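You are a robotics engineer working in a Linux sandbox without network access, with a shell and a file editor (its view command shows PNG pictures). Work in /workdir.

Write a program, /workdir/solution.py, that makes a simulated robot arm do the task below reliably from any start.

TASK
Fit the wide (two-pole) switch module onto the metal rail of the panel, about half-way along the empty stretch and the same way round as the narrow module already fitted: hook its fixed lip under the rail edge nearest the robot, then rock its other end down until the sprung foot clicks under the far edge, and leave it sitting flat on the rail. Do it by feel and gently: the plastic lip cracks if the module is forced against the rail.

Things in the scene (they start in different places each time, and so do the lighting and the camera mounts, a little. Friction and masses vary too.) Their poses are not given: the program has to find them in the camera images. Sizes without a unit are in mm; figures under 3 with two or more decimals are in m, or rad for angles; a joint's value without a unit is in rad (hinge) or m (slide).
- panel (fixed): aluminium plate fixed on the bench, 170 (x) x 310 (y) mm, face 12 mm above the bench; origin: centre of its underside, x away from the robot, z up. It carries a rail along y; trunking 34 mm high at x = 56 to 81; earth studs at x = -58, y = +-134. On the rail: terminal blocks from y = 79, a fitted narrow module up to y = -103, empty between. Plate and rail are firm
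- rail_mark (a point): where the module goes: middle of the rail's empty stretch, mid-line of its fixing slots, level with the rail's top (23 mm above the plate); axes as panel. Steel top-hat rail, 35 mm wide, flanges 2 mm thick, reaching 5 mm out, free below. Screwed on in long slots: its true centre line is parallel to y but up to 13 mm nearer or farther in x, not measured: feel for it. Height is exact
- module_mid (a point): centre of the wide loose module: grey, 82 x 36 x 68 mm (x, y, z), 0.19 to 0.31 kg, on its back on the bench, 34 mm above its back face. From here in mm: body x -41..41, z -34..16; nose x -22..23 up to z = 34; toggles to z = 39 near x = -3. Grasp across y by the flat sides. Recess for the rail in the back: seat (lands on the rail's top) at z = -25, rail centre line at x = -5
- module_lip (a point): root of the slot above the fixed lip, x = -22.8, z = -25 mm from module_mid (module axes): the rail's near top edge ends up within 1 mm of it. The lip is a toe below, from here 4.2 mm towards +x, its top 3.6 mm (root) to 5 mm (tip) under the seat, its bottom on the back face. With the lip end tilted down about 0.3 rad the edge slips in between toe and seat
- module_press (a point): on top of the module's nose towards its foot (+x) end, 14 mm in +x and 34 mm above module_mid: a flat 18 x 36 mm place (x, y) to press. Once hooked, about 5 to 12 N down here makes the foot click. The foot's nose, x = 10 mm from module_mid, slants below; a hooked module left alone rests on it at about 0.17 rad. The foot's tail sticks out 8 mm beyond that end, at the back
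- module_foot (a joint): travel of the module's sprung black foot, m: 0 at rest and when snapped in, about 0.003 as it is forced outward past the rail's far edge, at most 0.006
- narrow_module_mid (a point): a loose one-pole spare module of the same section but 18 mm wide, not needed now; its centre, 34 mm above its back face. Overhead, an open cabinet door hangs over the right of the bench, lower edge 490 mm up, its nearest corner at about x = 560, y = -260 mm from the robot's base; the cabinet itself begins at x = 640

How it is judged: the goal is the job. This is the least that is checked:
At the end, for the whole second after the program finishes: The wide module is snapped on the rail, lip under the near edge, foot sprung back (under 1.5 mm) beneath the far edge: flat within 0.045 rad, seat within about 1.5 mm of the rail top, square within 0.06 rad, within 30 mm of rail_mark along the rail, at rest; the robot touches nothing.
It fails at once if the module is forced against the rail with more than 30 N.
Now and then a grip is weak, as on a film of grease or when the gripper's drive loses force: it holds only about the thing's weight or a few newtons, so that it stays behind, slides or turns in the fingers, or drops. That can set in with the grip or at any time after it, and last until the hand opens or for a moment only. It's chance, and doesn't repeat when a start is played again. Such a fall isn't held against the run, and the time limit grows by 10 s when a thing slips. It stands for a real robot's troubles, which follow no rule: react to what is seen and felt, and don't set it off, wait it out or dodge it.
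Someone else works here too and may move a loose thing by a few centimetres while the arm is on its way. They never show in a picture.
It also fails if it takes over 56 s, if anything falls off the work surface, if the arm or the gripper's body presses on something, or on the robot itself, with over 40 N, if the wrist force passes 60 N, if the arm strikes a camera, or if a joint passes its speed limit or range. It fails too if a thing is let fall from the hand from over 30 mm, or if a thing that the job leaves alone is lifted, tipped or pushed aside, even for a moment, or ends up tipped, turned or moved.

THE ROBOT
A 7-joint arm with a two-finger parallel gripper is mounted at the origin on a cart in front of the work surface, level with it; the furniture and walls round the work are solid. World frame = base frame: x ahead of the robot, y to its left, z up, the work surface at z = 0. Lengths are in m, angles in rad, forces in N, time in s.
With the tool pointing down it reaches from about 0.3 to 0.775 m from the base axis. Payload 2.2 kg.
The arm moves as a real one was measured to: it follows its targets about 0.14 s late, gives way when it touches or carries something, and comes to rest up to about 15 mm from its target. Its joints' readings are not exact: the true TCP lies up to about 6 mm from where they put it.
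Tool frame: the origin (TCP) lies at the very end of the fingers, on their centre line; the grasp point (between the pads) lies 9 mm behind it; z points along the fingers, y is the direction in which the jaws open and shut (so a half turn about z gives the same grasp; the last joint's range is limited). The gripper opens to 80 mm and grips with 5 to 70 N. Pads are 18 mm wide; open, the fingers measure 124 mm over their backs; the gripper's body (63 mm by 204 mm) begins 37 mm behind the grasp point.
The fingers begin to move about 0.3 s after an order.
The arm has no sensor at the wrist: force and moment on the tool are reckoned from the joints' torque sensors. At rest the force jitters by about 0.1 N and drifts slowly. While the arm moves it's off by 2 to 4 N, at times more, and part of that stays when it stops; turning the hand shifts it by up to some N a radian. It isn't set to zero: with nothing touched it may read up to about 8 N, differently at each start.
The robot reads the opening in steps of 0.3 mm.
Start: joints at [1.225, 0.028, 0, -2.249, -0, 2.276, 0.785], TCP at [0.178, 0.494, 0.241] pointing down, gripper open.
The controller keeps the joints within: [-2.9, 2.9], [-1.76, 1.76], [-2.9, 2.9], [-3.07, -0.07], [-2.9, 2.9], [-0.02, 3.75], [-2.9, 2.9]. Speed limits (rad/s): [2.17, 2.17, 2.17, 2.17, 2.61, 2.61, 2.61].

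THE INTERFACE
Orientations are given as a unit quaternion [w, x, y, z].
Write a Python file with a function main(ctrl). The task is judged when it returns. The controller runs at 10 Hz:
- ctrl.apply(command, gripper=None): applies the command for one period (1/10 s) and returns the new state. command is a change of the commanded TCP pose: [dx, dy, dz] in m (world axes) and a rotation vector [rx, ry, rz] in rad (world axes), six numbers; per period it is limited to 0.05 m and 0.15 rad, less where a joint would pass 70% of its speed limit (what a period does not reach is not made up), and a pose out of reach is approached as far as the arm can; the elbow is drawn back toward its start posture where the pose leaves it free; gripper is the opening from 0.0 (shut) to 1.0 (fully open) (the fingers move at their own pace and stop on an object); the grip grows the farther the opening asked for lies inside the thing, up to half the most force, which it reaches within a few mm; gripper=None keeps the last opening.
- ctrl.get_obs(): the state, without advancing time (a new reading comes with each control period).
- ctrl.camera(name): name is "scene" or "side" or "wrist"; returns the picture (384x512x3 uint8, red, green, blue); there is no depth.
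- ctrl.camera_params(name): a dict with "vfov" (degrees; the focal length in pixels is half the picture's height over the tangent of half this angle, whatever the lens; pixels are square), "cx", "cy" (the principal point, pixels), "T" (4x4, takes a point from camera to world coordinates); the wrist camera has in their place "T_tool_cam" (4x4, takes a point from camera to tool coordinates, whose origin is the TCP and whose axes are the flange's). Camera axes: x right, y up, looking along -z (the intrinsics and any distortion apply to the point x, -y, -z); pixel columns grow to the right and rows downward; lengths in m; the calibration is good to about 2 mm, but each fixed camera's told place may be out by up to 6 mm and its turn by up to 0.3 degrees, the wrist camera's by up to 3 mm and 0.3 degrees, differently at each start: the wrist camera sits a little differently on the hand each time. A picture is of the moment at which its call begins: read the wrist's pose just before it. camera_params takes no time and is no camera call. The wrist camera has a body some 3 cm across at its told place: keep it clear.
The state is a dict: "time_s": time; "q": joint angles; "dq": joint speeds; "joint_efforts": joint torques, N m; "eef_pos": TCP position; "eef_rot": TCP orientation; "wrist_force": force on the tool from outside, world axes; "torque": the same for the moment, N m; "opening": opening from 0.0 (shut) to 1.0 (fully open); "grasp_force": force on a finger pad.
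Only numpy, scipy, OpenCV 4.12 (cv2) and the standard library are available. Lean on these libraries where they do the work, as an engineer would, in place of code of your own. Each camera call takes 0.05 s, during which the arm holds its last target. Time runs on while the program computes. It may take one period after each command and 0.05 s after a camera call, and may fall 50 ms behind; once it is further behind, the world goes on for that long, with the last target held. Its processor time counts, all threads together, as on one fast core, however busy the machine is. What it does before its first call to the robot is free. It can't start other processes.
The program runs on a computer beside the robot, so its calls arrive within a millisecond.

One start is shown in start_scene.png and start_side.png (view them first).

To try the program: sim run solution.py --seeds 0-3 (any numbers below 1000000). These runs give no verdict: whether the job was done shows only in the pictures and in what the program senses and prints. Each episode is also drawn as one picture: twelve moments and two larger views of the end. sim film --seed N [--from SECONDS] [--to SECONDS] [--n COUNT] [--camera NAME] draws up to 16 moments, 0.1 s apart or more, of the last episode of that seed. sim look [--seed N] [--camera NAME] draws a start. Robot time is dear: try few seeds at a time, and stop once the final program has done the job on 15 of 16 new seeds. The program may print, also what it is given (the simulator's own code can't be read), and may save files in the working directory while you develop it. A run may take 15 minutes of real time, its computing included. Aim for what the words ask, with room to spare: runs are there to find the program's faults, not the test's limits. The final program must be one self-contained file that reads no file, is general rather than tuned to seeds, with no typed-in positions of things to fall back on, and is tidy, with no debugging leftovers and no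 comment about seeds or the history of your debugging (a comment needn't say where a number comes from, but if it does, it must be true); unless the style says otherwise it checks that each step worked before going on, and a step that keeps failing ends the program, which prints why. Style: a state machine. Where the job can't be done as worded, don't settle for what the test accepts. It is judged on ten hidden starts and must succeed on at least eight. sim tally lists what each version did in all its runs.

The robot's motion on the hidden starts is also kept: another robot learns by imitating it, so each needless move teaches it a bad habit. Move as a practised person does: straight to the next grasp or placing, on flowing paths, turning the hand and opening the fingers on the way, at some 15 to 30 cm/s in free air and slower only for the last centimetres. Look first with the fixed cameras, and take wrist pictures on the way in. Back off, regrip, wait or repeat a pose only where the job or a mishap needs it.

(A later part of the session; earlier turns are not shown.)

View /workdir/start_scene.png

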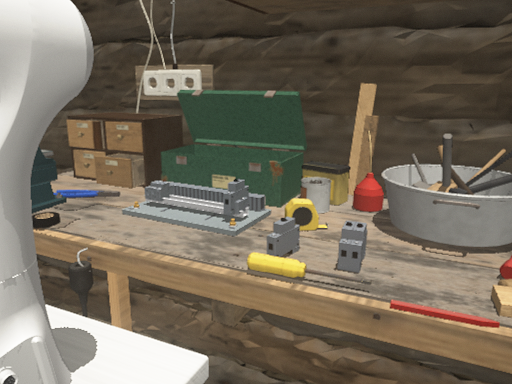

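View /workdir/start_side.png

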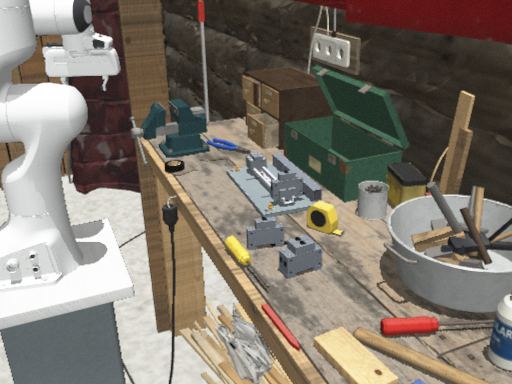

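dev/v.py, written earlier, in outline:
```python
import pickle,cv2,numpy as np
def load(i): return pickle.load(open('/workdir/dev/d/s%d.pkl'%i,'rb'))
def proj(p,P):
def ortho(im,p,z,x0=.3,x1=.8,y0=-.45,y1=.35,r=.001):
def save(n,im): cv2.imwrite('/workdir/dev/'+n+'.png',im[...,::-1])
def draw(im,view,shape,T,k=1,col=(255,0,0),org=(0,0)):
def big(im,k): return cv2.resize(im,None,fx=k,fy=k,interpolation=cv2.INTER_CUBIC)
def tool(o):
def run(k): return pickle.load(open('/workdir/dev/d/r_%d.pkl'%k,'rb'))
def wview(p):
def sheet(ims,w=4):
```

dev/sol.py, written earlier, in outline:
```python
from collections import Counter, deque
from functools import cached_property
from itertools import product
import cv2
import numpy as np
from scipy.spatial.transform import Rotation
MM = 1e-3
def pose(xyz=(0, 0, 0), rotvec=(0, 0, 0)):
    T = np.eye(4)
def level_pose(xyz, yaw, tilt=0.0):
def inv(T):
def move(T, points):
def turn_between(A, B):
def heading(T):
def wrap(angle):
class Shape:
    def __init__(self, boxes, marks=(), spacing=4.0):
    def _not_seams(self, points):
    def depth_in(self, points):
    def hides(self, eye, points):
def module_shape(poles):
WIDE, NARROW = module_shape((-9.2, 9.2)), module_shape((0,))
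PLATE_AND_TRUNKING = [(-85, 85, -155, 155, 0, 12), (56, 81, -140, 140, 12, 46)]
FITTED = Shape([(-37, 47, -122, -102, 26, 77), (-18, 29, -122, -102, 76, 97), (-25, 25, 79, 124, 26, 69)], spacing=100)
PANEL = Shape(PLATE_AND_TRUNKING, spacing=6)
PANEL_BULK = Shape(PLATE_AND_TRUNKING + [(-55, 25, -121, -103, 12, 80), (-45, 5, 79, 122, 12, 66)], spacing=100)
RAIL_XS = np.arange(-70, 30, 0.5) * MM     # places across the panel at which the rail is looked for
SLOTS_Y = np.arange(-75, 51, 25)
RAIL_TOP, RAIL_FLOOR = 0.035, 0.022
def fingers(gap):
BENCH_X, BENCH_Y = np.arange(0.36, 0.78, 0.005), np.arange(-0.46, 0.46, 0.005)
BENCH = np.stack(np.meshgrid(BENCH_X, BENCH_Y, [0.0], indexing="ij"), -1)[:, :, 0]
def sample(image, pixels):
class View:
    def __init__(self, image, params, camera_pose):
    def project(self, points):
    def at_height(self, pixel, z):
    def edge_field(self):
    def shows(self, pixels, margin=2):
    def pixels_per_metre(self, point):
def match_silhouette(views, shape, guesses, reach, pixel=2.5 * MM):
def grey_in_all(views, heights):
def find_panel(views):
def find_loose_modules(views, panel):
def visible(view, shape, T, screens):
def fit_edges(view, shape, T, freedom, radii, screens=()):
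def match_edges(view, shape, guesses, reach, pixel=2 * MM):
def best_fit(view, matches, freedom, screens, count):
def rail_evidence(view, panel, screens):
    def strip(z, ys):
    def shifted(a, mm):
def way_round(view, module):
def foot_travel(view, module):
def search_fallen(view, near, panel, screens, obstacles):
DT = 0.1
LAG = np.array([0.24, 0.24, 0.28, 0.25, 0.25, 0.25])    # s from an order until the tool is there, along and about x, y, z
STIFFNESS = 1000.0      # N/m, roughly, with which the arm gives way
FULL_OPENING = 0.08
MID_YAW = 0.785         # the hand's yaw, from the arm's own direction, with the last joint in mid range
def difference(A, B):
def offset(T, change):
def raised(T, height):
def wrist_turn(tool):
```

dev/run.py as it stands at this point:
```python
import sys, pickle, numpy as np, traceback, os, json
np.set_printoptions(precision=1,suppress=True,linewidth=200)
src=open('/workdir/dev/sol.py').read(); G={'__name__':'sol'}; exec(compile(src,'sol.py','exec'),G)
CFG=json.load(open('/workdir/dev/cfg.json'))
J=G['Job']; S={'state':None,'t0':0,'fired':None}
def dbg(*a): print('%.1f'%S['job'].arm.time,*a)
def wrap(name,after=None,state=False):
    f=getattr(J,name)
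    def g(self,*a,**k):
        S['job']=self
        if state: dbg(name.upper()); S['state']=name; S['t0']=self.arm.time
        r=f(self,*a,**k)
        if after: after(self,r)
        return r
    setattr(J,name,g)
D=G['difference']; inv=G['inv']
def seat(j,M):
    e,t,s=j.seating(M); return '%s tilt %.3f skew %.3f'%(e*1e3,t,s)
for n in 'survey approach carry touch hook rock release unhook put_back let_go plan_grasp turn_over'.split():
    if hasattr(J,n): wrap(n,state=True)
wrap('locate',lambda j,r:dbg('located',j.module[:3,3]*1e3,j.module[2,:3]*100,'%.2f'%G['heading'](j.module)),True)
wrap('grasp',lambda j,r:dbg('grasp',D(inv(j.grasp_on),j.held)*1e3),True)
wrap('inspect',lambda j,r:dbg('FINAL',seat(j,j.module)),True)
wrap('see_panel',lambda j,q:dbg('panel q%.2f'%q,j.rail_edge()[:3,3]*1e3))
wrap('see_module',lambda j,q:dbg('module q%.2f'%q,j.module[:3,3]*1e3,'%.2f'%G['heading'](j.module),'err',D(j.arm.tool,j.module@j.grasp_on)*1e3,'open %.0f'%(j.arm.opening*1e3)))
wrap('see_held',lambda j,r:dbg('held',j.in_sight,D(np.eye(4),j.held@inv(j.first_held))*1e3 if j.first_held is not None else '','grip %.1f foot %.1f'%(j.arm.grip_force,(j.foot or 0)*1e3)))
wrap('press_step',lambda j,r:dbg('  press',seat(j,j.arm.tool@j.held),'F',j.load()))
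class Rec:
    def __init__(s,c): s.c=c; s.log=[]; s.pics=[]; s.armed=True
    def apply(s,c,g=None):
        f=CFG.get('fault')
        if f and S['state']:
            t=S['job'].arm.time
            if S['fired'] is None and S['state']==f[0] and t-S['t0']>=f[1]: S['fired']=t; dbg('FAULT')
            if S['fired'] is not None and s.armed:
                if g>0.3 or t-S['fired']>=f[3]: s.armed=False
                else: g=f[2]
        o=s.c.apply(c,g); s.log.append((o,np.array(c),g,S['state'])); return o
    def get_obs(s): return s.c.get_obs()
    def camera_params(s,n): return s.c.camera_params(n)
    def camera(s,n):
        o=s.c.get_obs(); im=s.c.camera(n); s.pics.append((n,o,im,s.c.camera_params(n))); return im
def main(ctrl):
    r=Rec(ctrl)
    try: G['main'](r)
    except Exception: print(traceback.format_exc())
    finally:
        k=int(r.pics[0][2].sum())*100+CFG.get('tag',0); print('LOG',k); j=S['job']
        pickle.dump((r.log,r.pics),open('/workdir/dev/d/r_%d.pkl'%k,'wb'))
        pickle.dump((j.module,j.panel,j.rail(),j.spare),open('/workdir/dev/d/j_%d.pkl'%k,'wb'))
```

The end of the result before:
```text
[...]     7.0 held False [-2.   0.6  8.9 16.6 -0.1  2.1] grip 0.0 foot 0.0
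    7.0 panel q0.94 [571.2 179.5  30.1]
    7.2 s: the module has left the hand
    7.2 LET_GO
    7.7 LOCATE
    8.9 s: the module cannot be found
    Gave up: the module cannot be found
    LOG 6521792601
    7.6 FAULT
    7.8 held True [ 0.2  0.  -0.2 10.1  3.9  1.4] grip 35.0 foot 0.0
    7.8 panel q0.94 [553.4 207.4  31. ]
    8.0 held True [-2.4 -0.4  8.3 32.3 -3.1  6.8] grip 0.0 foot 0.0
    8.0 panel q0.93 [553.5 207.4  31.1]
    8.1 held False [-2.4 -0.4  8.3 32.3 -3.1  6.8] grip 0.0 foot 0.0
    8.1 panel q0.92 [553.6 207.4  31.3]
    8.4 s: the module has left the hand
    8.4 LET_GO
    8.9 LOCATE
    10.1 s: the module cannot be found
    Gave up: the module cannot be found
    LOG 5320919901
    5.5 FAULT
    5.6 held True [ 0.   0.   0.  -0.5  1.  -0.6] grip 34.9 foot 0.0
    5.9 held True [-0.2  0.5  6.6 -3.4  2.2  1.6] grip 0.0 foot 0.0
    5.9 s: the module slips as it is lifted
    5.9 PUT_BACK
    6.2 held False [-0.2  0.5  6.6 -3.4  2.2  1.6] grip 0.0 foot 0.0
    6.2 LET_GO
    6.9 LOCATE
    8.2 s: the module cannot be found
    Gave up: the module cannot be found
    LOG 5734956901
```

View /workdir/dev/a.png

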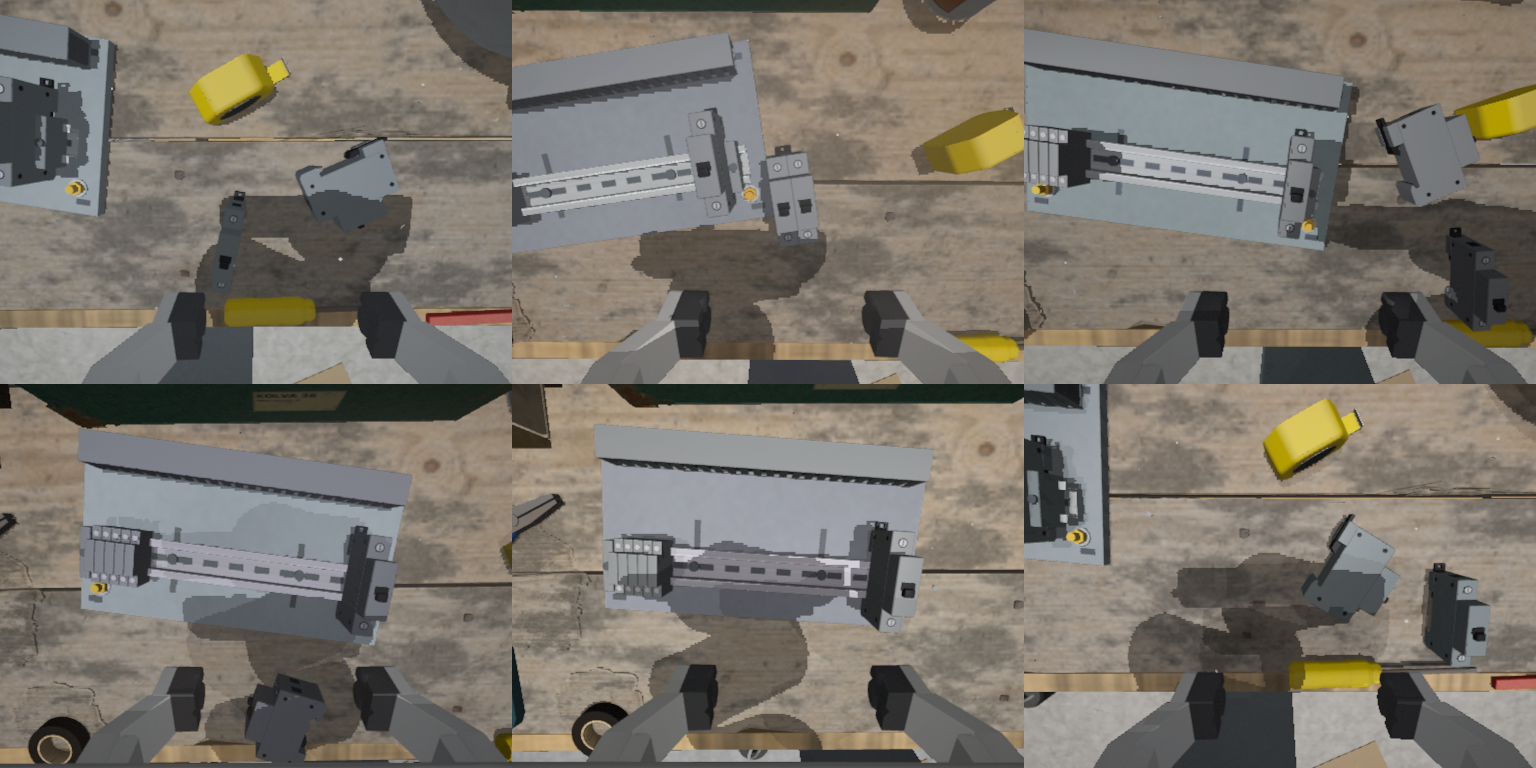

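```bash
cd /workdir; cp dev/o.txt dev/o_drop.txt; echo '{}' > dev/cfg.json; cat > dev/sum.sh <<'E'
grep -E "^seed.*ran|peaks|FINAL|Gave|rror|^ +[0-9.]+ s:" $1 | sed 's/peaks (.*limit): //' | cut -c1-170
E
sim run dev/run.py --seeds 20-33 > dev/o2.txt; sh dev/sum.sh dev/o2.txt
```

```text
seed 20: ran (14.88 s, 0.28 s of it while the program computed)
  {'wrist_N': 9.84, 'joint_speed': 0.43}; upsets: ['module was moved 26 mm at 3.3 s']
    13.6 s: the module is on the rail
    13.6 FINAL [ 1.  -0.1  0.6] tilt -0.006 skew 0.002
seed 21: ran (10.64 s, 0.29 s of it while the program computed)
  {'wrist_N': 6.22, 'joint_speed': 0.36}
    8.5 s: the rail has not been seen
    9.3 s: the rail has not been seen
    Gave up: the rail has not been seen
seed 22: ran (14.07 s, 0.23 s of it while the program computed)
  {'wrist_N': 9.55, 'joint_speed': 0.33}
    12.8 s: the module is on the rail
    12.8 FINAL [2.1 0.4 0.7] tilt -0.001 skew 0.005
seed 23: ran (13.77 s, 0.22 s of it while the program computed)
  {'wrist_N': 9.71, 'joint_speed': 0.43}; upsets: ['module was moved 27 mm at 2.8 s']
    12.5 s: the module is on the rail
    12.5 FINAL [0.7 0.1 0.1] tilt -0.009 skew 0.007
seed 24: ran (14.82 s, 0.28 s of it while the program computed)
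  {'wrist_N': 7.49, 'joint_speed': 0.38}; upsets: ['module was moved 35 mm at 3.3 s']
    13.5 s: the module is on the rail
    13.5 FINAL [1.4 0.2 1.4] tilt -0.001 skew 0.002
seed 25: ran (9.49 s, 0.34 s of it while the program computed)
  {'wrist_N': 16.54, 'joint_speed': 0.32}
    5.8 s: the module slips as it is lifted
    8.1 s: the module cannot be found
    Gave up: the module cannot be found
seed 26: ran (5.98 s, 0.23 s of it while the program computed)
  {'wrist_N': 1.31, 'joint_speed': 0.26}
    3.5 s: the module is not where it was expected
    4.6 s: the module cannot be found
    Gave up: the module cannot be found
seed 27: ran (14.05 s, 0.25 s of it while the program computed)
  {'wrist_N': 7.92, 'joint_speed': 0.32}; upsets: ['module was moved 32 mm at 2.8 s']
    12.8 s: the module is on the rail
    12.8 FINAL [1.9 0.4 0.9] tilt -0.000 skew 0.005
seed 28: ran (14.13 s, 0.23 s of it while the program computed)
  {'wrist_N': 7.87, 'joint_speed': 0.51}
    12.8 s: the module is on the rail
    12.8 FINAL [1.5 0.5 1.1] tilt 0.000 skew 0.004
seed 29: ran (22.68 s, 0.23 s of it while the program computed)
  {'wrist_N': 9.38, 'joint_speed': 0.49}
    12.7 s: the module has not snapped on
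    12.7 FINAL [ 0.3 -0.7 -5. ] tilt -0.015 skew 0.024
    16.9 s: the module has not snapped on
    16.9 FINAL [ 0.5  0.4 -5. ] tilt -0.018 skew 0.009
    21.4 s: the module has not snapped on
    Gave up: the module has not snapped on
seed 30: ran (6.33 s, 0.33 s of it while the program computed)
  {'wrist_N': 1.58, 'joint_speed': 0.23}
    3.9 s: the module is not where it was expected
    5.0 s: the module cannot be found
    Gave up: the module cannot be found
seed 31: ran (13.48 s, 0.23 s of it while the program computed)
  {'wrist_N': 8.35, 'joint_speed': 0.41}; upsets: ['module was moved 18 mm at 3.0 s']
    12.2 s: the module is on the rail
    12.2 FINAL [1.2 0.1 1. ] tilt -0.000 skew 0.006
seed 32: ran (6.32 s, 0.23 s of it while the program computed)
  {'wrist_N': 1.39, 'joint_speed': 0.28}
    3.8 s: the module is not where it was expected
    5.0 s: the module cannot be found
    Gave up: the module cannot be found
seed 33: ran (13.64 s, 0.24 s of it while the program computed)
  {'wrist_N': 9.28, 'joint_speed': 0.36}; upsets: ['module was moved 18 mm at 3.1 s']
    12.3 s: the module is on the rail
    12.3 FINAL [ 1.7  0.1 -0. ] tilt -0.005 skew 0.002
```

```bash
cd /workdir/dev; for s in 21 25 26 29 30 32; do awk "/^seed $s: ran/,/LOG/" o2.txt | grep -vE "press|held True \[ *-?0\.[0-9]? " | head -42| cut -c1-130; done; python3 - <<'E'
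from v import *
import re
K={int(s):int(k) for s,k in re.findall(r'seed (\d+): ran.*?LOG (\d+)',open('o2.txt').read(),re.S)}
ims=[]
for s,ids in ((21,(0,1,2,3)),(26,(0,1,2,-2)),(30,(0,1,-3,-2)),(32,(0,1,-3,-2)),(25,(-4,-3,-2,-1))):
    p=run(K[s])[1]; ims+=[lab(p[i][2],'%d %.1f'%(s,p[i][1]['time_s'])) for i in ids]
save('a',sheet(ims))
E
```

View /workdir/dev/a.png

```text
seed 21: ran (10.64 s, 0.29 s of it while the program computed)
  peaks (forces smoothed over 0.04 s; joint_speed as a share of its limit): {'wrist_N': 6.22, 'joint_speed': 0.36}
  printed:
    0.0 SURVEY
    0.1 APPROACH
    2.2 panel q0.14 [611.1 212.9  35. ]
    2.5 panel q0.26 [611.1 212.9  35. ]
    2.7 panel q0.24 [611.1 212.9  35. ]
    3.8 module q0.73 [ 483.8 -274.1   30.1] 0.10 err [  -5.2 -129.  -139.3   -8.6    5.9    6.6] open 62
    4.1 module q0.77 [ 483.  -273.2   29.5] 0.10 err [  -0.   -69.6 -125.9   -6.4    2.5    6.4] open 62
    4.3 module q0.82 [ 482.6 -271.6   30. ] 0.11 err [   1.1  -15.6 -106.7   -1.9    4.5    7.7] open 62
    4.6 module q0.81 [ 482.2 -270.9   30.5] 0.10 err [  1.5   5.4 -64.1   0.6  -3.3   0.5] open 62
    4.8 module q0.80 [ 482.1 -270.8   31. ] 0.10 err [ -1.9  -2.2 -21.9   2.5  -9.1  -9.1] open 62
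    5.1 GRASP
    5.8 held True  grip 34.9 foot 0.0
    5.8 grasp [ -2.5   0.3  -0.  -10.3 -13.    4.7]
    5.8 CARRY
    8.0 panel q0.26 [611.1 212.9  35. ]
    8.3 panel q0.29 [611.1 212.9  35. ]
    8.5 panel q0.16 [611.1 212.9  35. ]
    8.5 s: the rail has not been seen
    8.5 CARRY
    8.8 panel q0.10 [611.1 212.9  35. ]
    9.0 panel q0.09 [611.1 212.9  35. ]
    9.3 panel q0.13 [611.1 212.9  35. ]
    9.3 s: the rail has not been seen
    Gave up: the rail has not been seen
    LOG 5195311500
seed 25: ran (9.49 s, 0.34 s of it while the program computed)
  peaks (forces smoothed over 0.04 s; joint_speed as a share of its limit): {'wrist_N': 16.54, 'joint_speed': 0.32}
  printed:
    0.0 SURVEY
    0.1 APPROACH
    2.2 panel q0.91 [524.6 128.5  33.8]
    2.5 panel q0.86 [524.4 128.3  33.2]
    2.7 panel q0.91 [523.9 128.   33.4]
    3.4 module q0.79 [ 449.2 -248.2   28.9] 0.25 err [ -13.6 -140.  -145.9   -8.3    0.7   11.7] open 62
    3.6 module q0.79 [ 448.7 -247.4   29. ] 0.25 err [  -3.7  -88.2 -138.1  -19.8   14.6   -5.5] open 62
    3.9 module q0.80 [ 448.1 -246.3   29.6] 0.25 err [   1.7  -28.7 -114.5  -11.5   11.6    0.8] open 62
    4.1 module q0.81 [ 447.7 -245.6   30.2] 0.25 err [  1.1   3.6 -75.3   1.5  -1.5   4.6] open 62
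    4.4 module q0.79 [ 447.5 -245.9   30.6] 0.25 err [ -2.   -2.1 -31.    3.   -9.5  -2. ] open 62
    4.6 GRASP
    5.3 held True  grip 34.9 foot -1.8
    5.3 grasp [-2.7 -1.4  0.2 -3.3 -7.4  1.1]
    5.3 CARRY
    5.8 s: the module slips as it is lifted
    5.8 PUT_BACK
    6.1 held False [-0.2 -0.1  6.7  9.  14.1  0.8] grip 0.0 foot 0.2
    6.1 LET_GO
    6.7 LOCATE
    8.1 s: the module cannot be found
    Gave up: the module cannot be found
    LOG 6345895600
seed 26: ran (5.98 s, 0.23 s of it while the program computed)
  peaks (forces smoothed over 0.04 s; joint_speed as a share of its limit): {'wrist_N': 1.31, 'joint_speed': 0.26}
  printed:
    0.0 SURVEY
    0.1 APPROACH
    2.2 panel q0.81 [560.5 141.8  35.4]
    2.5 panel q0.92 [559.4 142.5  32.7]
    2.7 panel q0.90 [559.  140.3  33.4]
    3.0 module q0.54 [ 460. -135.   34.] -0.10 err [ -34.1 -152.2 -150.8   14.2   -9.2 -230.2] open 62
    3.2 module q0.46 [ 460. -135.   34.] -0.10 err [ -16.3  -88.3 -131.7    5.7  -10.4 -135.1] open 62
    3.5 module q0.55 [ 460. -135.   34.] -0.10 err [  -2.   -34.5 -122.1  -15.8    6.3  -50.7] open 62
    3.5 s: the module is not where it was expected
    3.5 LOCATE
    4.6 s: the module cannot be found
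    Gave up: the module cannot be found
    LOG 7185583600
seed 29: ran (22.68 s, 0.23 s of it while the program computed)
  peaks (forces smoothed over 0.04 s; joint_speed as a share of its limit): {'wrist_N': 9.38, 'joint_speed': 0.49}
  printed:
    0.0 SURVEY
    0.1 APPROACH
    2.2 panel q0.73 [559.2 184.3  35. ]
    2.5 panel q0.89 [522.8 175.4  33.7]
    2.7 panel q0.88 [521.5 174.1  32.7]
    3.2 module q0.44 [ 437.5 -140.    34. ] 0.10 err [ -18.4 -105.1 -136.3   -6.5   -4.4   -2.3] open 62
    3.4 module q0.60 [ 432.5 -143.7   28.1] 0.07 err [  -8.4  -54.8 -133.1   -9.9    5.4  -30.1] open 62
    3.7 module q0.66 [ 432.1 -141.7   26.6] 0.08 err [  -0.9  -16.5 -113.7  -24.4   20.9  -18.9] open 62
    3.9 module q0.80 [ 432.  -140.    27.1] 0.07 err [  5.3   1.3 -63.7  -8.2   9.  -11. ] open 62
    4.2 module q0.68 [ 432.4 -140.    31.1] 0.08 err [  4.   -1.3 -15.    7.1 -10.5  -3.3] open 62
    4.3 GRASP
    5.0 held True  grip 34.9 foot 0.0
    5.0 grasp [-2.3  0.6 -4.  -8.5 -0.3  1.7]
    5.0 CARRY
    6.8 panel q0.68 [521.5 174.1  32.7]
    7.0 panel q0.92 [521.5 180.2  32.3]
    7.3 panel q0.66 [521.5 180.2  32.3]
    7.8 TOUCH
    8.5 HOOK
    9.5 ROCK
    11.3 RELEASE
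    11.9 INSPECT
    12.7 s: the module has not snapped on
    12.7 FINAL [ 0.3 -0.7 -5. ] tilt -0.015 skew 0.024
    12.7 PLAN_GRASP
    12.7 APPROACH
    12.8 module q0.81 [543.3 177.5  58.6] -0.07 err [-10.2  -3.  -54.4  -4.9  30.7   0.8] open 62
    13.1 module q0.79 [543.5 177.6  58.4] -0.08 err [ -3.7  -1.1 -60.7  -2.6  16.5   0.7] open 62
    13.3 module q0.85 [543.4 177.4  56.9] -0.07 err [ -1.4  -0.3 -78.7  -3.2   2.4   6.2] open 62
    13.6 module q0.83 [543.2 177.4  55.8] -0.07 err [  2.6   0.9 -77.4  -0.8  -9.4   3.9] open 62
    13.8 module q0.72 [543.7 177.7  56.8] -0.07 err [  7.5   0.8 -38.8  -1.9  -5.8  -0.2] open 62
    14.1 GRASP
    14.8 held True [ 1.1  0.3  4.4  0.7 -5.4 -5.8] grip 35.0 foot 0.0
    14.8 grasp [-1.1  0.9  0.3 -7.8 -5.6 -4.1]
    14.8 HOOK
    15.4 ROCK
    15.5 RELEASE
    16.0 INSPECT
    16.9 s: the module has not snapped on
seed 30: ran (6.33 s, 0.33 s of it while the program computed)
  peaks (forces smoothed over 0.04 s; joint_speed as a share of its limit): {'wrist_N': 1.58, 'joint_speed': 0.23}
  printed:
    0.0 SURVEY
    0.1 APPROACH
    2.2 panel q0.79 [562.9 167.5  35. ]
    2.5 panel q0.96 [549.3 163.4  31.3]
    2.7 panel q0.85 [548.4 160.8  30.7]
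    3.6 module q0.55 [ 476.9 -269.5   28.2] 0.09 err [  -0.4 -123.1 -142.4  -16.7   11.4  -45.1] open 62
    3.9 module q0.51 [ 476.9 -269.5   28.2] 0.09 err [  -2.   -64.4 -124.8   -5.5    2.8  -24.6] open 62
    3.9 s: the module is not where it was expected
    3.9 LOCATE
    5.0 s: the module cannot be found
    Gave up: the module cannot be found
    LOG 6287580700
seed 32: ran (6.32 s, 0.23 s of it while the program computed)
  peaks (forces smoothed over 0.04 s; joint_speed as a share of its limit): {'wrist_N': 1.39, 'joint_speed': 0.28}
  printed:
    0.0 SURVEY
    0.1 APPROACH
    2.2 panel q0.73 [556.7 189.3  35. ]
    2.5 panel q0.84 [544.1 180.6  34.2]
    3.3 module q0.50 [ 465. -235.   34.] 0.10 err [  -4.6 -157.3 -143.8  -12.7    3.4  -10.7] open 62
    3.6 module q0.52 [ 465. -235.   34.] 0.10 err [   3.4 -103.5 -135.6  -21.1   13.    -7.4] open 62
    3.8 module q0.40 [ 465. -235.   34.] 0.10 err [   5.3  -42.3 -118.3  -13.4   10.1   -0.2] open 62
    3.8 s: the module is not where it was expected
    3.8 LOCATE
    5.0 s: the module cannot be found
    Gave up: the module cannot be found
    LOG 5479917000
```

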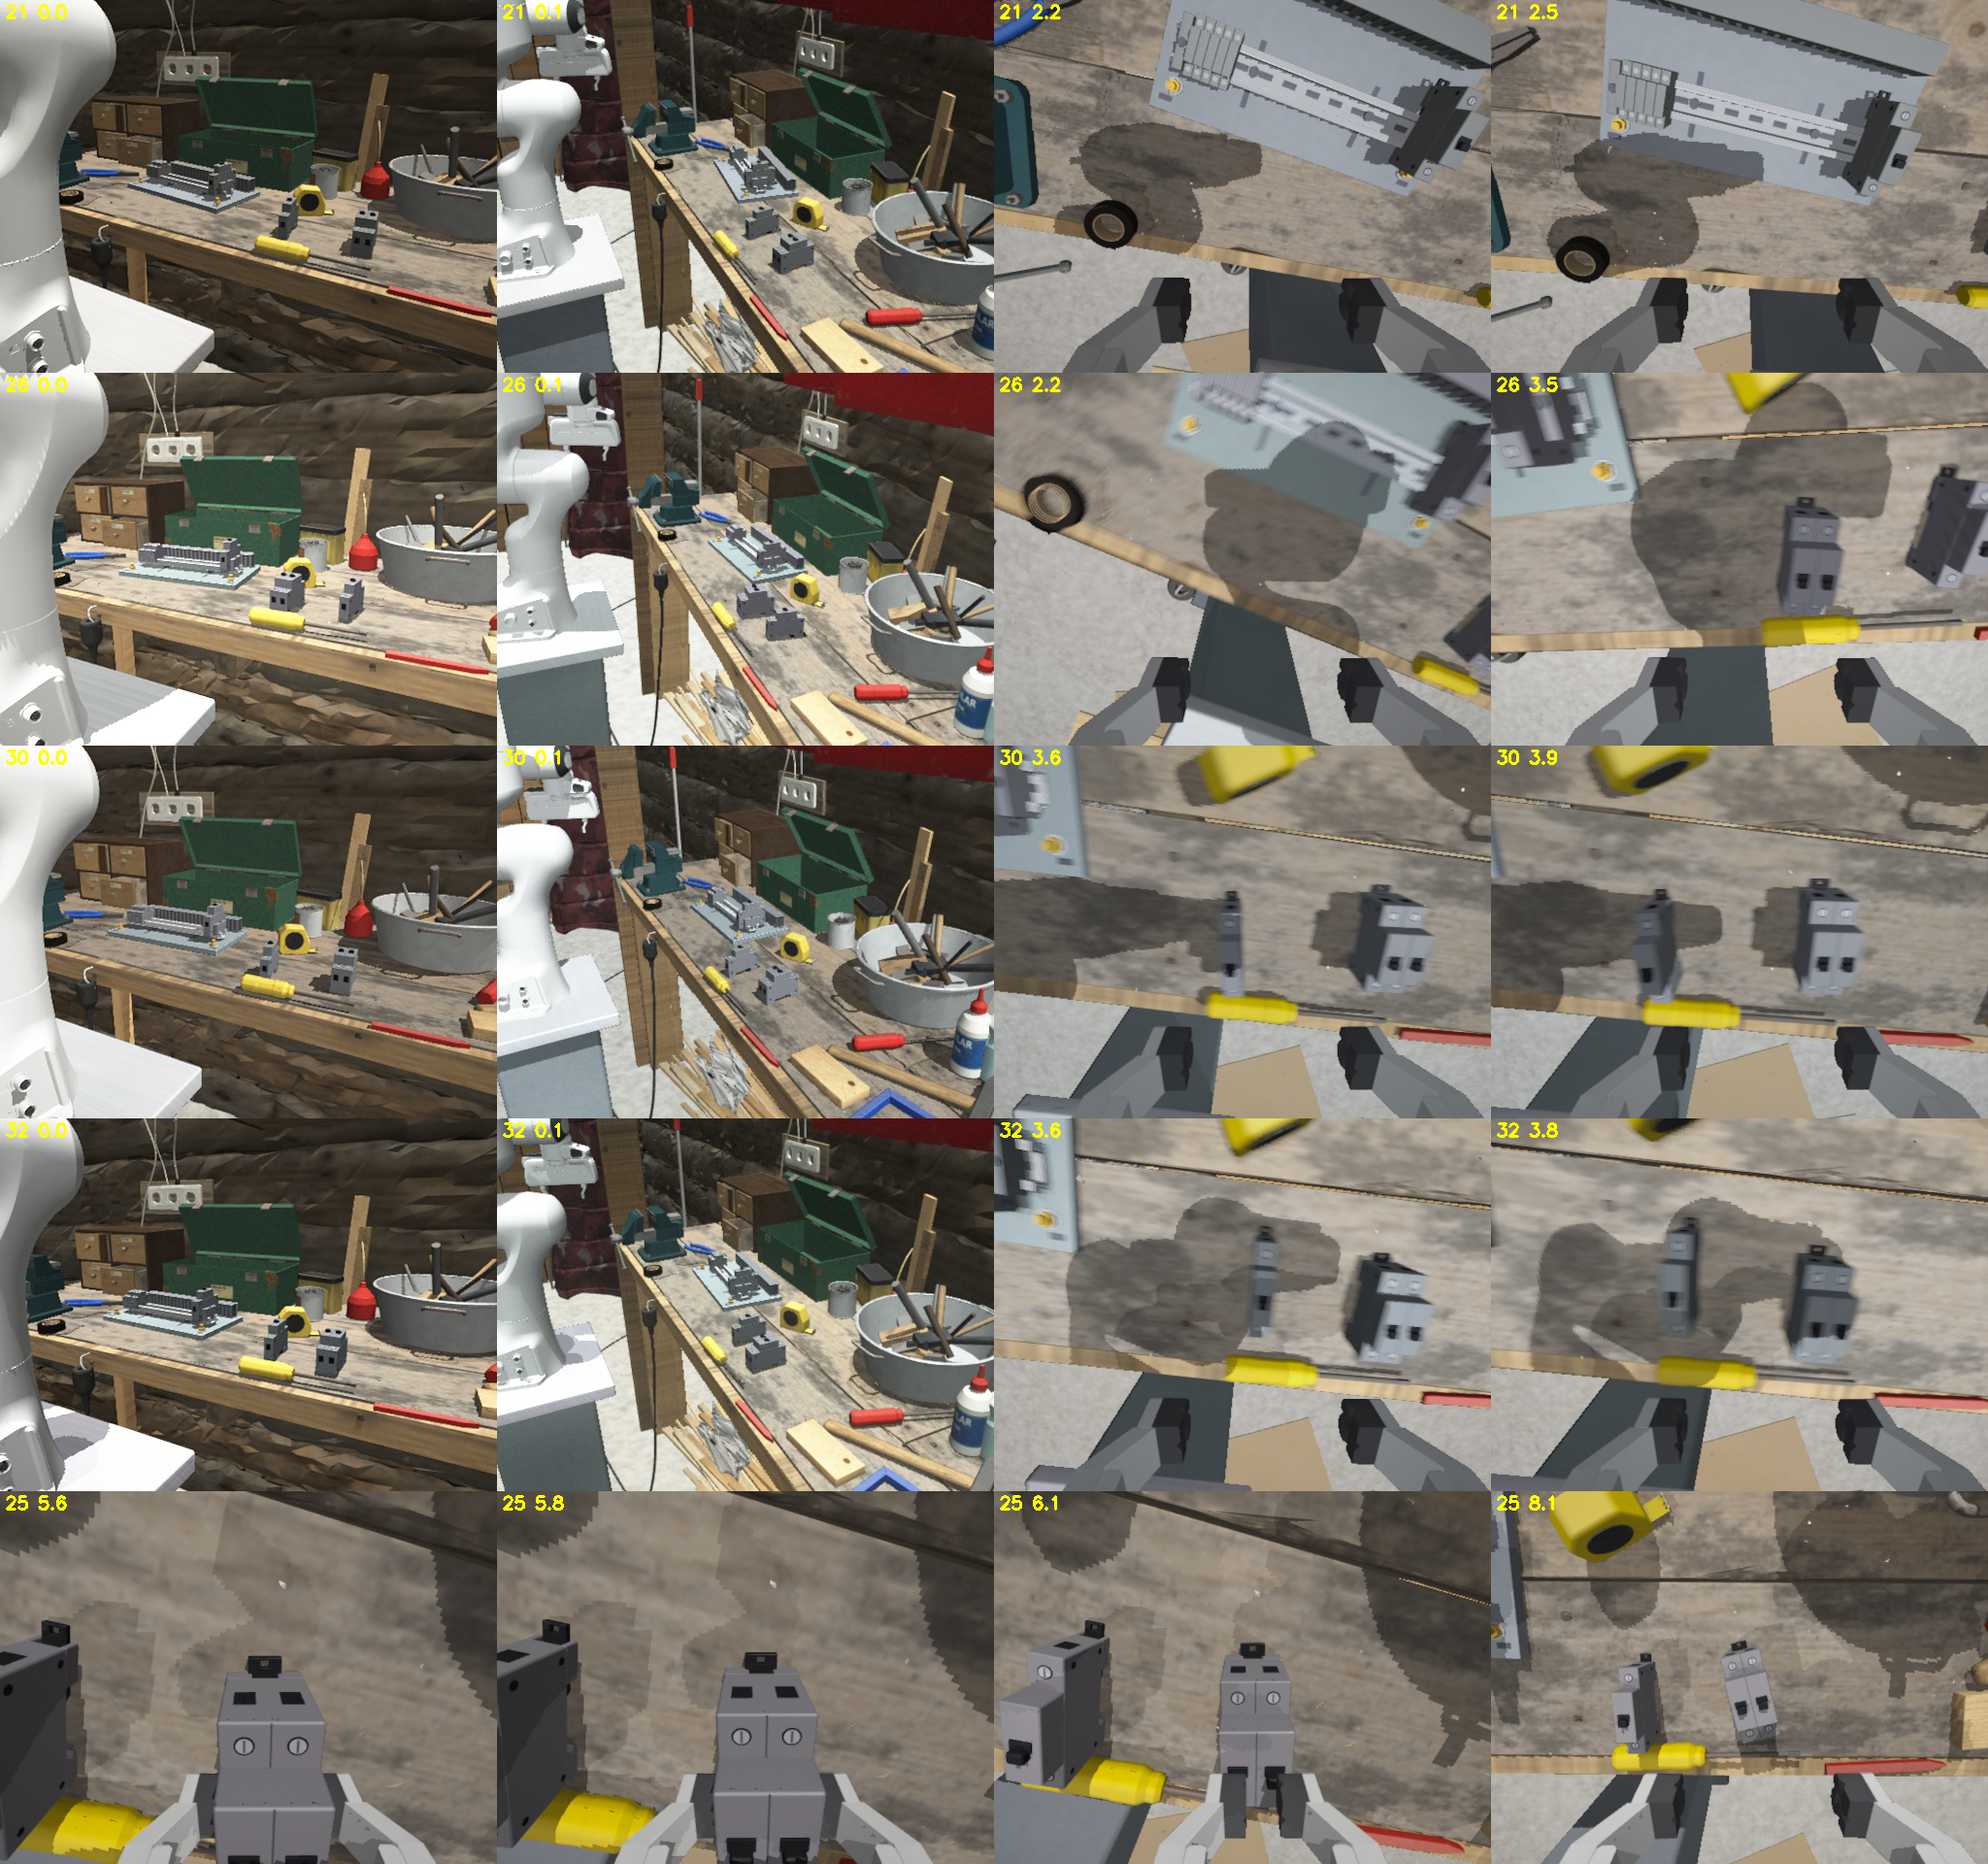

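```bash
cd /workdir/dev; cat > t10.py <<'E'
from v import *
from sol import *
import re,glob
np.set_printoptions(precision=1)
K={}
for f in ('o1.txt','o2.txt'):
    K.update({int(s):int(k) for s,k in re.findall(r'seed (\d+): ran.*?LOG (\d+)',open(f).read(),re.S)})
import json; json.dump(K,open('K.json','w'))
ims=[]
for s,k in K.items():
    log,pics=run(k)
    vs=[wview(p) for p in pics[:2]]; c,P=find_panel(vs)
    v=wview(pics[3])
    c2,P2=match_silhouette([v],PANEL_BULK,[P@level_pose((0,0,0),a) for a in np.arange(-.24,.25,.04)],.06,4*MM)
    T,q=fit_edges(v,PANEL,P2,(0.01, 0.02, 0.005, 0.003, 0.003, 0.05),(14,10,6,3,2),[(FITTED,P2@pose((-.02,0,0)))])
    print(s,'%.2f'%c,difference(T,P)[[0,1,5]]*1e3,'%.2f'%c2,difference(T,P2)[[0,1,5]]*1e3,'q%.2f'%q,T[:2,3]*1e3,'%.2f'%heading(T),end=' ')
    if s==21:
        for vv,p in zip(vs,pics): 
            im=big(p[2][120:250,100:330],3.5);draw(im,vv,PANEL,P,3.5,org=(100,120));ims+= [im,big(np.uint8(np.dstack([vv.grey]*3)*255)[120:250,100:330],3.5)]
    try:
        j=pickle.load(open('d/j_%d.pkl'%k,'rb'))
    except: pass
    t=np.array([o[0]['time_s'] for o in log]); pp=np.array([o[0]['eef_pos'] for o in log]); vel=np.gradient(pp,t,axis=0)
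    blk=re.search(r'seed %d: ran.*?(GRASP|LOG)'%s,open('o2.txt' if s>19 else 'o1.txt').read(),re.S)[0]
    R=[(float(a),float(y),float(z)) for a,y,z in re.findall(r'([\d.]+) module (?:q\S+ )?\[ *\S+ +(\S+) +(\S+) *\]',blk)][-4:]
    if len(R)>3:
        V=np.array([vel[np.abs(t-r[0]).argmin()] for r in R]); R=np.array(R)
        print('lag y %.0f z %.0f ms'%(np.polyfit(V[:,1],R[:,1],1)[0],np.polyfit(V[:,2],R[:,2],1)[0]))
    else: print()
save('a',sheet(ims,2))
E
OMP_NUM_THREADS=1 python3 t10.py
```

View /workdir/dev/a.png

```text
3 0.63 [ -3.    0.6 -25.8] 0.46 [ 1.  -3.4 14.2] q0.93 [575.5 159.4] 0.03 lag y 5 z 14 ms
4 0.72 [-5.   3.5 10.7] 0.47 [-1.  -4.5 10.7] q0.99 [610.  186.5] -0.14 lag y 7 z -12 ms
5 0.68 [-1.8 20.2  5.5] 0.49 [ 2.2 -3.8  5.5] q0.95 [606.8 214.8] -0.08 lag y 11 z -26 ms
6 0.73 [ 8.6 16.1  1.6] 0.49 [  0.6  -7.9 -38.4] q0.97 [593.9 168.9] -0.04 lag y 6 z -10 ms
7 0.68 [-4.7  6.6 -9.5] 0.45 [-0.7 -1.4 -9.5] q0.97 [597.2 225.9] -0.09 lag y 8 z -14 ms
8 0.61 [  1.9   4.3 -24.6] 0.45 [ 1.9 -3.7 15.4] q0.89 [585.6 233.2] 0.09 lag y 12 z 4 ms
9 0.61 [ -6.   13.3 -22.3] 0.45 [ 2.  -2.7 17.7] q0.94 [608.5 161.7] 0.09 lag y 10 z 13 ms
10 0.56 [  4.1  17.1 -12.2] 0.48 [  0.1  -6.9 -12.2] q0.98 [608.4 157.9] -0.12 lag y 6 z -17 ms
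20 0.61 [-2.9  0.9 -7.6] 0.48 [ 1.1 -3.1 -7.6] q0.94 [582.9 181.6] 0.01 lag y 6 z -7 ms
21 0.42 [24.8 27.8  9.3] 0.50 [  4.8 -12.2   9.3] q0.95 [605.2 194.7] -0.14 lag y 9 z -7 ms
22 0.59 [ -6.1   5.2 -13.6] 0.42 [  1.9  -2.8 -13.6] q0.99 [586.1 154.8] 0.05 lag y 10 z -17 ms
23 0.67 [-4.2  6.8  4.1] 0.51 [-0.2 -1.2  4.1] q0.97 [599.2 198.2] -0.13 lag y 7 z -10 ms
24 0.64 [-14.6  -1.6  27.2] 0.44 [ -2.6  -1.6 -12.8] q0.97 [587.1 179.1] 0.00 lag y 6 z -7 ms
25 0.50 [ -1.9   9.5 -15.1] 0.44 [  2.1  -2.5 -15.1] q0.90 [576.9 138. ] -0.04 lag y 5 z -12 ms
26 0.66 [-7.6  8.5 38. ] 0.45 [ 0.4 -3.5 -2. ] q0.92 [590.1 156.5] 0.06 
27 0.67 [ -0.7   6.1 -10. ] 0.43 [ -0.7  -5.9 -10. ] q0.96 [600.7 163.9] -0.06 lag y 10 z -13 ms
28 0.69 [ -8.8   0.2 -10.5] 0.43 [ -0.8   0.2 -10.5] q0.96 [608.8 224.8] -0.16 lag y 5 z -5 ms
29 0.61 [ 4.3 11.8 10.1] 0.48 [ 0.3 -0.2 10.1] q0.95 [573.2 183.2] -0.08 lag y 20 z 9 ms
30 0.74 [-1.1  3.7  2.4] 0.45 [ 2.9 -0.3  2.4] q0.97 [581.1 176.3] 0.03 
31 0.55 [-10.1   6.5 -17.7] 0.45 [ -2.1  -1.5 -17.7] q0.98 [610.1 138.5] -0.01 lag y 11 z -10 ms
32 0.65 [-4.9 10.4 -1.5] 0.48 [-0.9 -1.6 -1.5] q0.80 [579.9 189.6] -0.07 
33 0.71 [-5.9  1.9 21.3] 0.46 [ -1.9  -2.1 -18.7] q0.95 [593.4 190.6] -0.09 lag y 13 z 1 ms
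```

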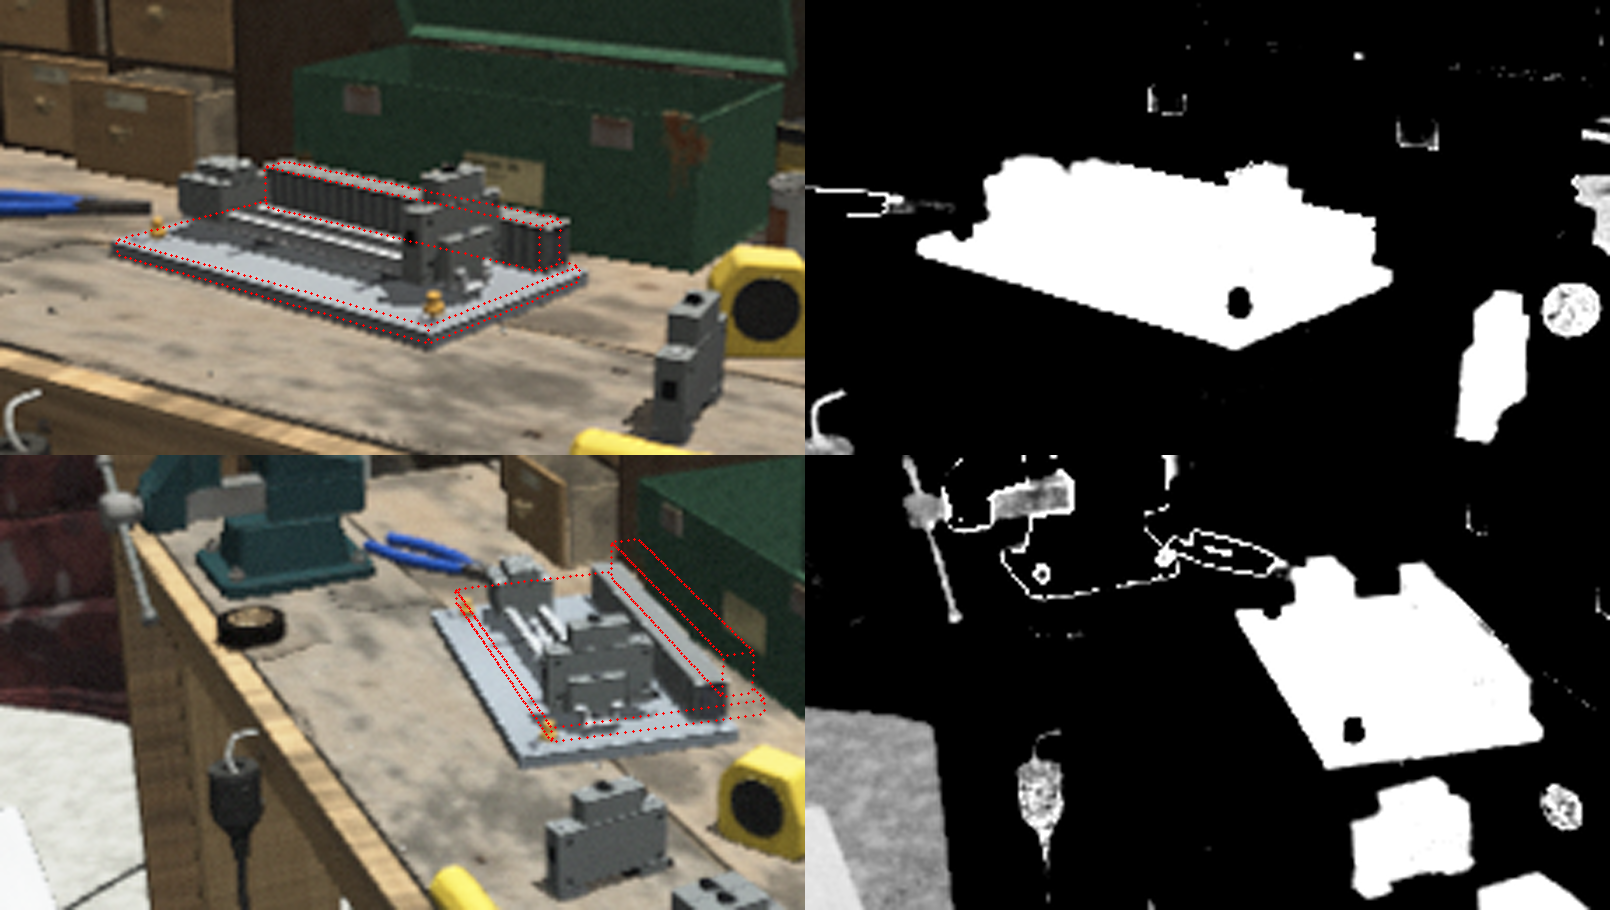

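```bash
cd /workdir/dev; python3 - <<'E'
from v import *
np.set_printoptions(precision=1)
log,pics=run(6345895600)
c=pics[0][1]['eef_pos']+np.cumsum([x[1][:3] for x in log],0)
for (o,_,g,st),cc in zip(log,c):
    if 4.5<o['time_s']<6.9: print('%.2f'%o['time_s'],st,cc*1e3,o['eef_pos']*1e3,o['wrist_force'],'gap %.1f grip %.1f'%(o['opening']*80,o['grasp_force']),g)
E
```

```text
4.54 approach [ 456.5 -249.    40.5] [ 451.7 -241.9   47.2] [ 0.2 -0.4 -0.4] gap 62.1 grip 0.0 0.775
4.64 approach [ 456.3 -250.    36.6] [ 451.1 -243.6   41. ] [-0.1 -1.  -0.2] gap 62.1 grip 0.0 0.775
4.74 grasp [ 456.3 -249.8   35.6] [ 450.8 -245.5   37.7] [-0.6 -0.2 -0.1] gap 62.1 grip 0.0 0.0
4.84 grasp [ 456.3 -249.    35.2] [ 450.9 -246.6   36.2] [-0.8  0.1  0.3] gap 62.1 grip 0.0 0.0
4.94 grasp [ 456.1 -248.2   34. ] [ 451.3 -246.5   35.7] [-0.5 -0.1  0.1] gap 62.1 grip 0.0 0.0
5.04 grasp [ 455.8 -247.9   33.3] [ 452.  -245.6   35.4] [-0.7  0.3  0.3] gap 55.7 grip 0.0 0.0
5.14 grasp [ 455.1 -248.2   33. ] [ 452.8 -244.5   35.1] [-1.  -0.8  0.3] gap 46.3 grip 0.0 0.0
5.24 grasp [ 454.2 -248.7   32.7] [ 453.2 -244.1   34.9] [-0.7 -0.5 -0.2] gap 36.6 grip 0.4 0.0
5.34 grasp [ 453.4 -249.1   32.4] [ 453.2 -244.6   34.8] [-1.4  0.7  5.8] gap 35.5 grip 34.9 0.0
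5.49 carry [ 452.7 -249.    35.9] [ 453.3 -245.2   34.8] [-0.1  0.9  1.3] gap 35.8 grip 24.2 0.0
5.59 carry [ 451.9 -248.8   44.3] [ 452.9 -245.8   34.8] [ 0.2 -0.2 -0.3] gap 35.8 grip 23.5 0.0
5.74 carry [ 451.5 -248.4   64. ] [ 452.7 -246.9   35.4] [-0.7 -1.  -2.3] gap 35.8 grip 23.5 0.0
5.84 carry [ 450.9 -247.6   94.2] [ 453.9 -247.3   41.8] [-0.5  0.5 -4. ] gap 35.8 grip 23.5 0.0
5.99 put_back [ 449.9 -247.    95.6] [ 458.1 -248.5   67.9] [-0.8 -0.2 -0.7] gap 33.0 grip 0.0 0.0
6.09 put_back [ 447.  -246.1   93.1] [ 460.5 -249.    83.9] [-0.1 -0.7  0.8] gap 13.0 grip 0.0 0.0
6.34 let_go [ 444.3 -245.3   84. ] [ 453.4 -247.2   89.4] [ 0.2 -1.2  1.5] gap 0.6 grip 0.0 0.775
6.44 let_go [ 447.  -246.1   68.6] [ 449.2 -245.4   85.8] [-0.9 -1.5  0.6] gap 0.6 grip 0.0 0.775
6.54 let_go [ 449.4 -247.    63.1] [ 447.5 -244.1   79.3] [ 0.1 -2.1  0.3] gap 0.6 grip 0.0 0.775
6.64 let_go [ 451.3 -248.1   62.2] [ 447.  -243.5   71. ] [-7.5  3.9 28.8] gap 6.7 grip 19.4 0.775
6.74 let_go [ 452.9 -249.1   61.6] [ 449.2 -244.2   71.3] [-3.  -0.2  6.8] gap 16.1 grip 3.7 0.775
6.84 locate [ 453.  -249.4   61.1] [ 449.6 -245.    71.7] [-2.5 -0.7  5.9] gap 26.1 grip 2.6 0.775
```

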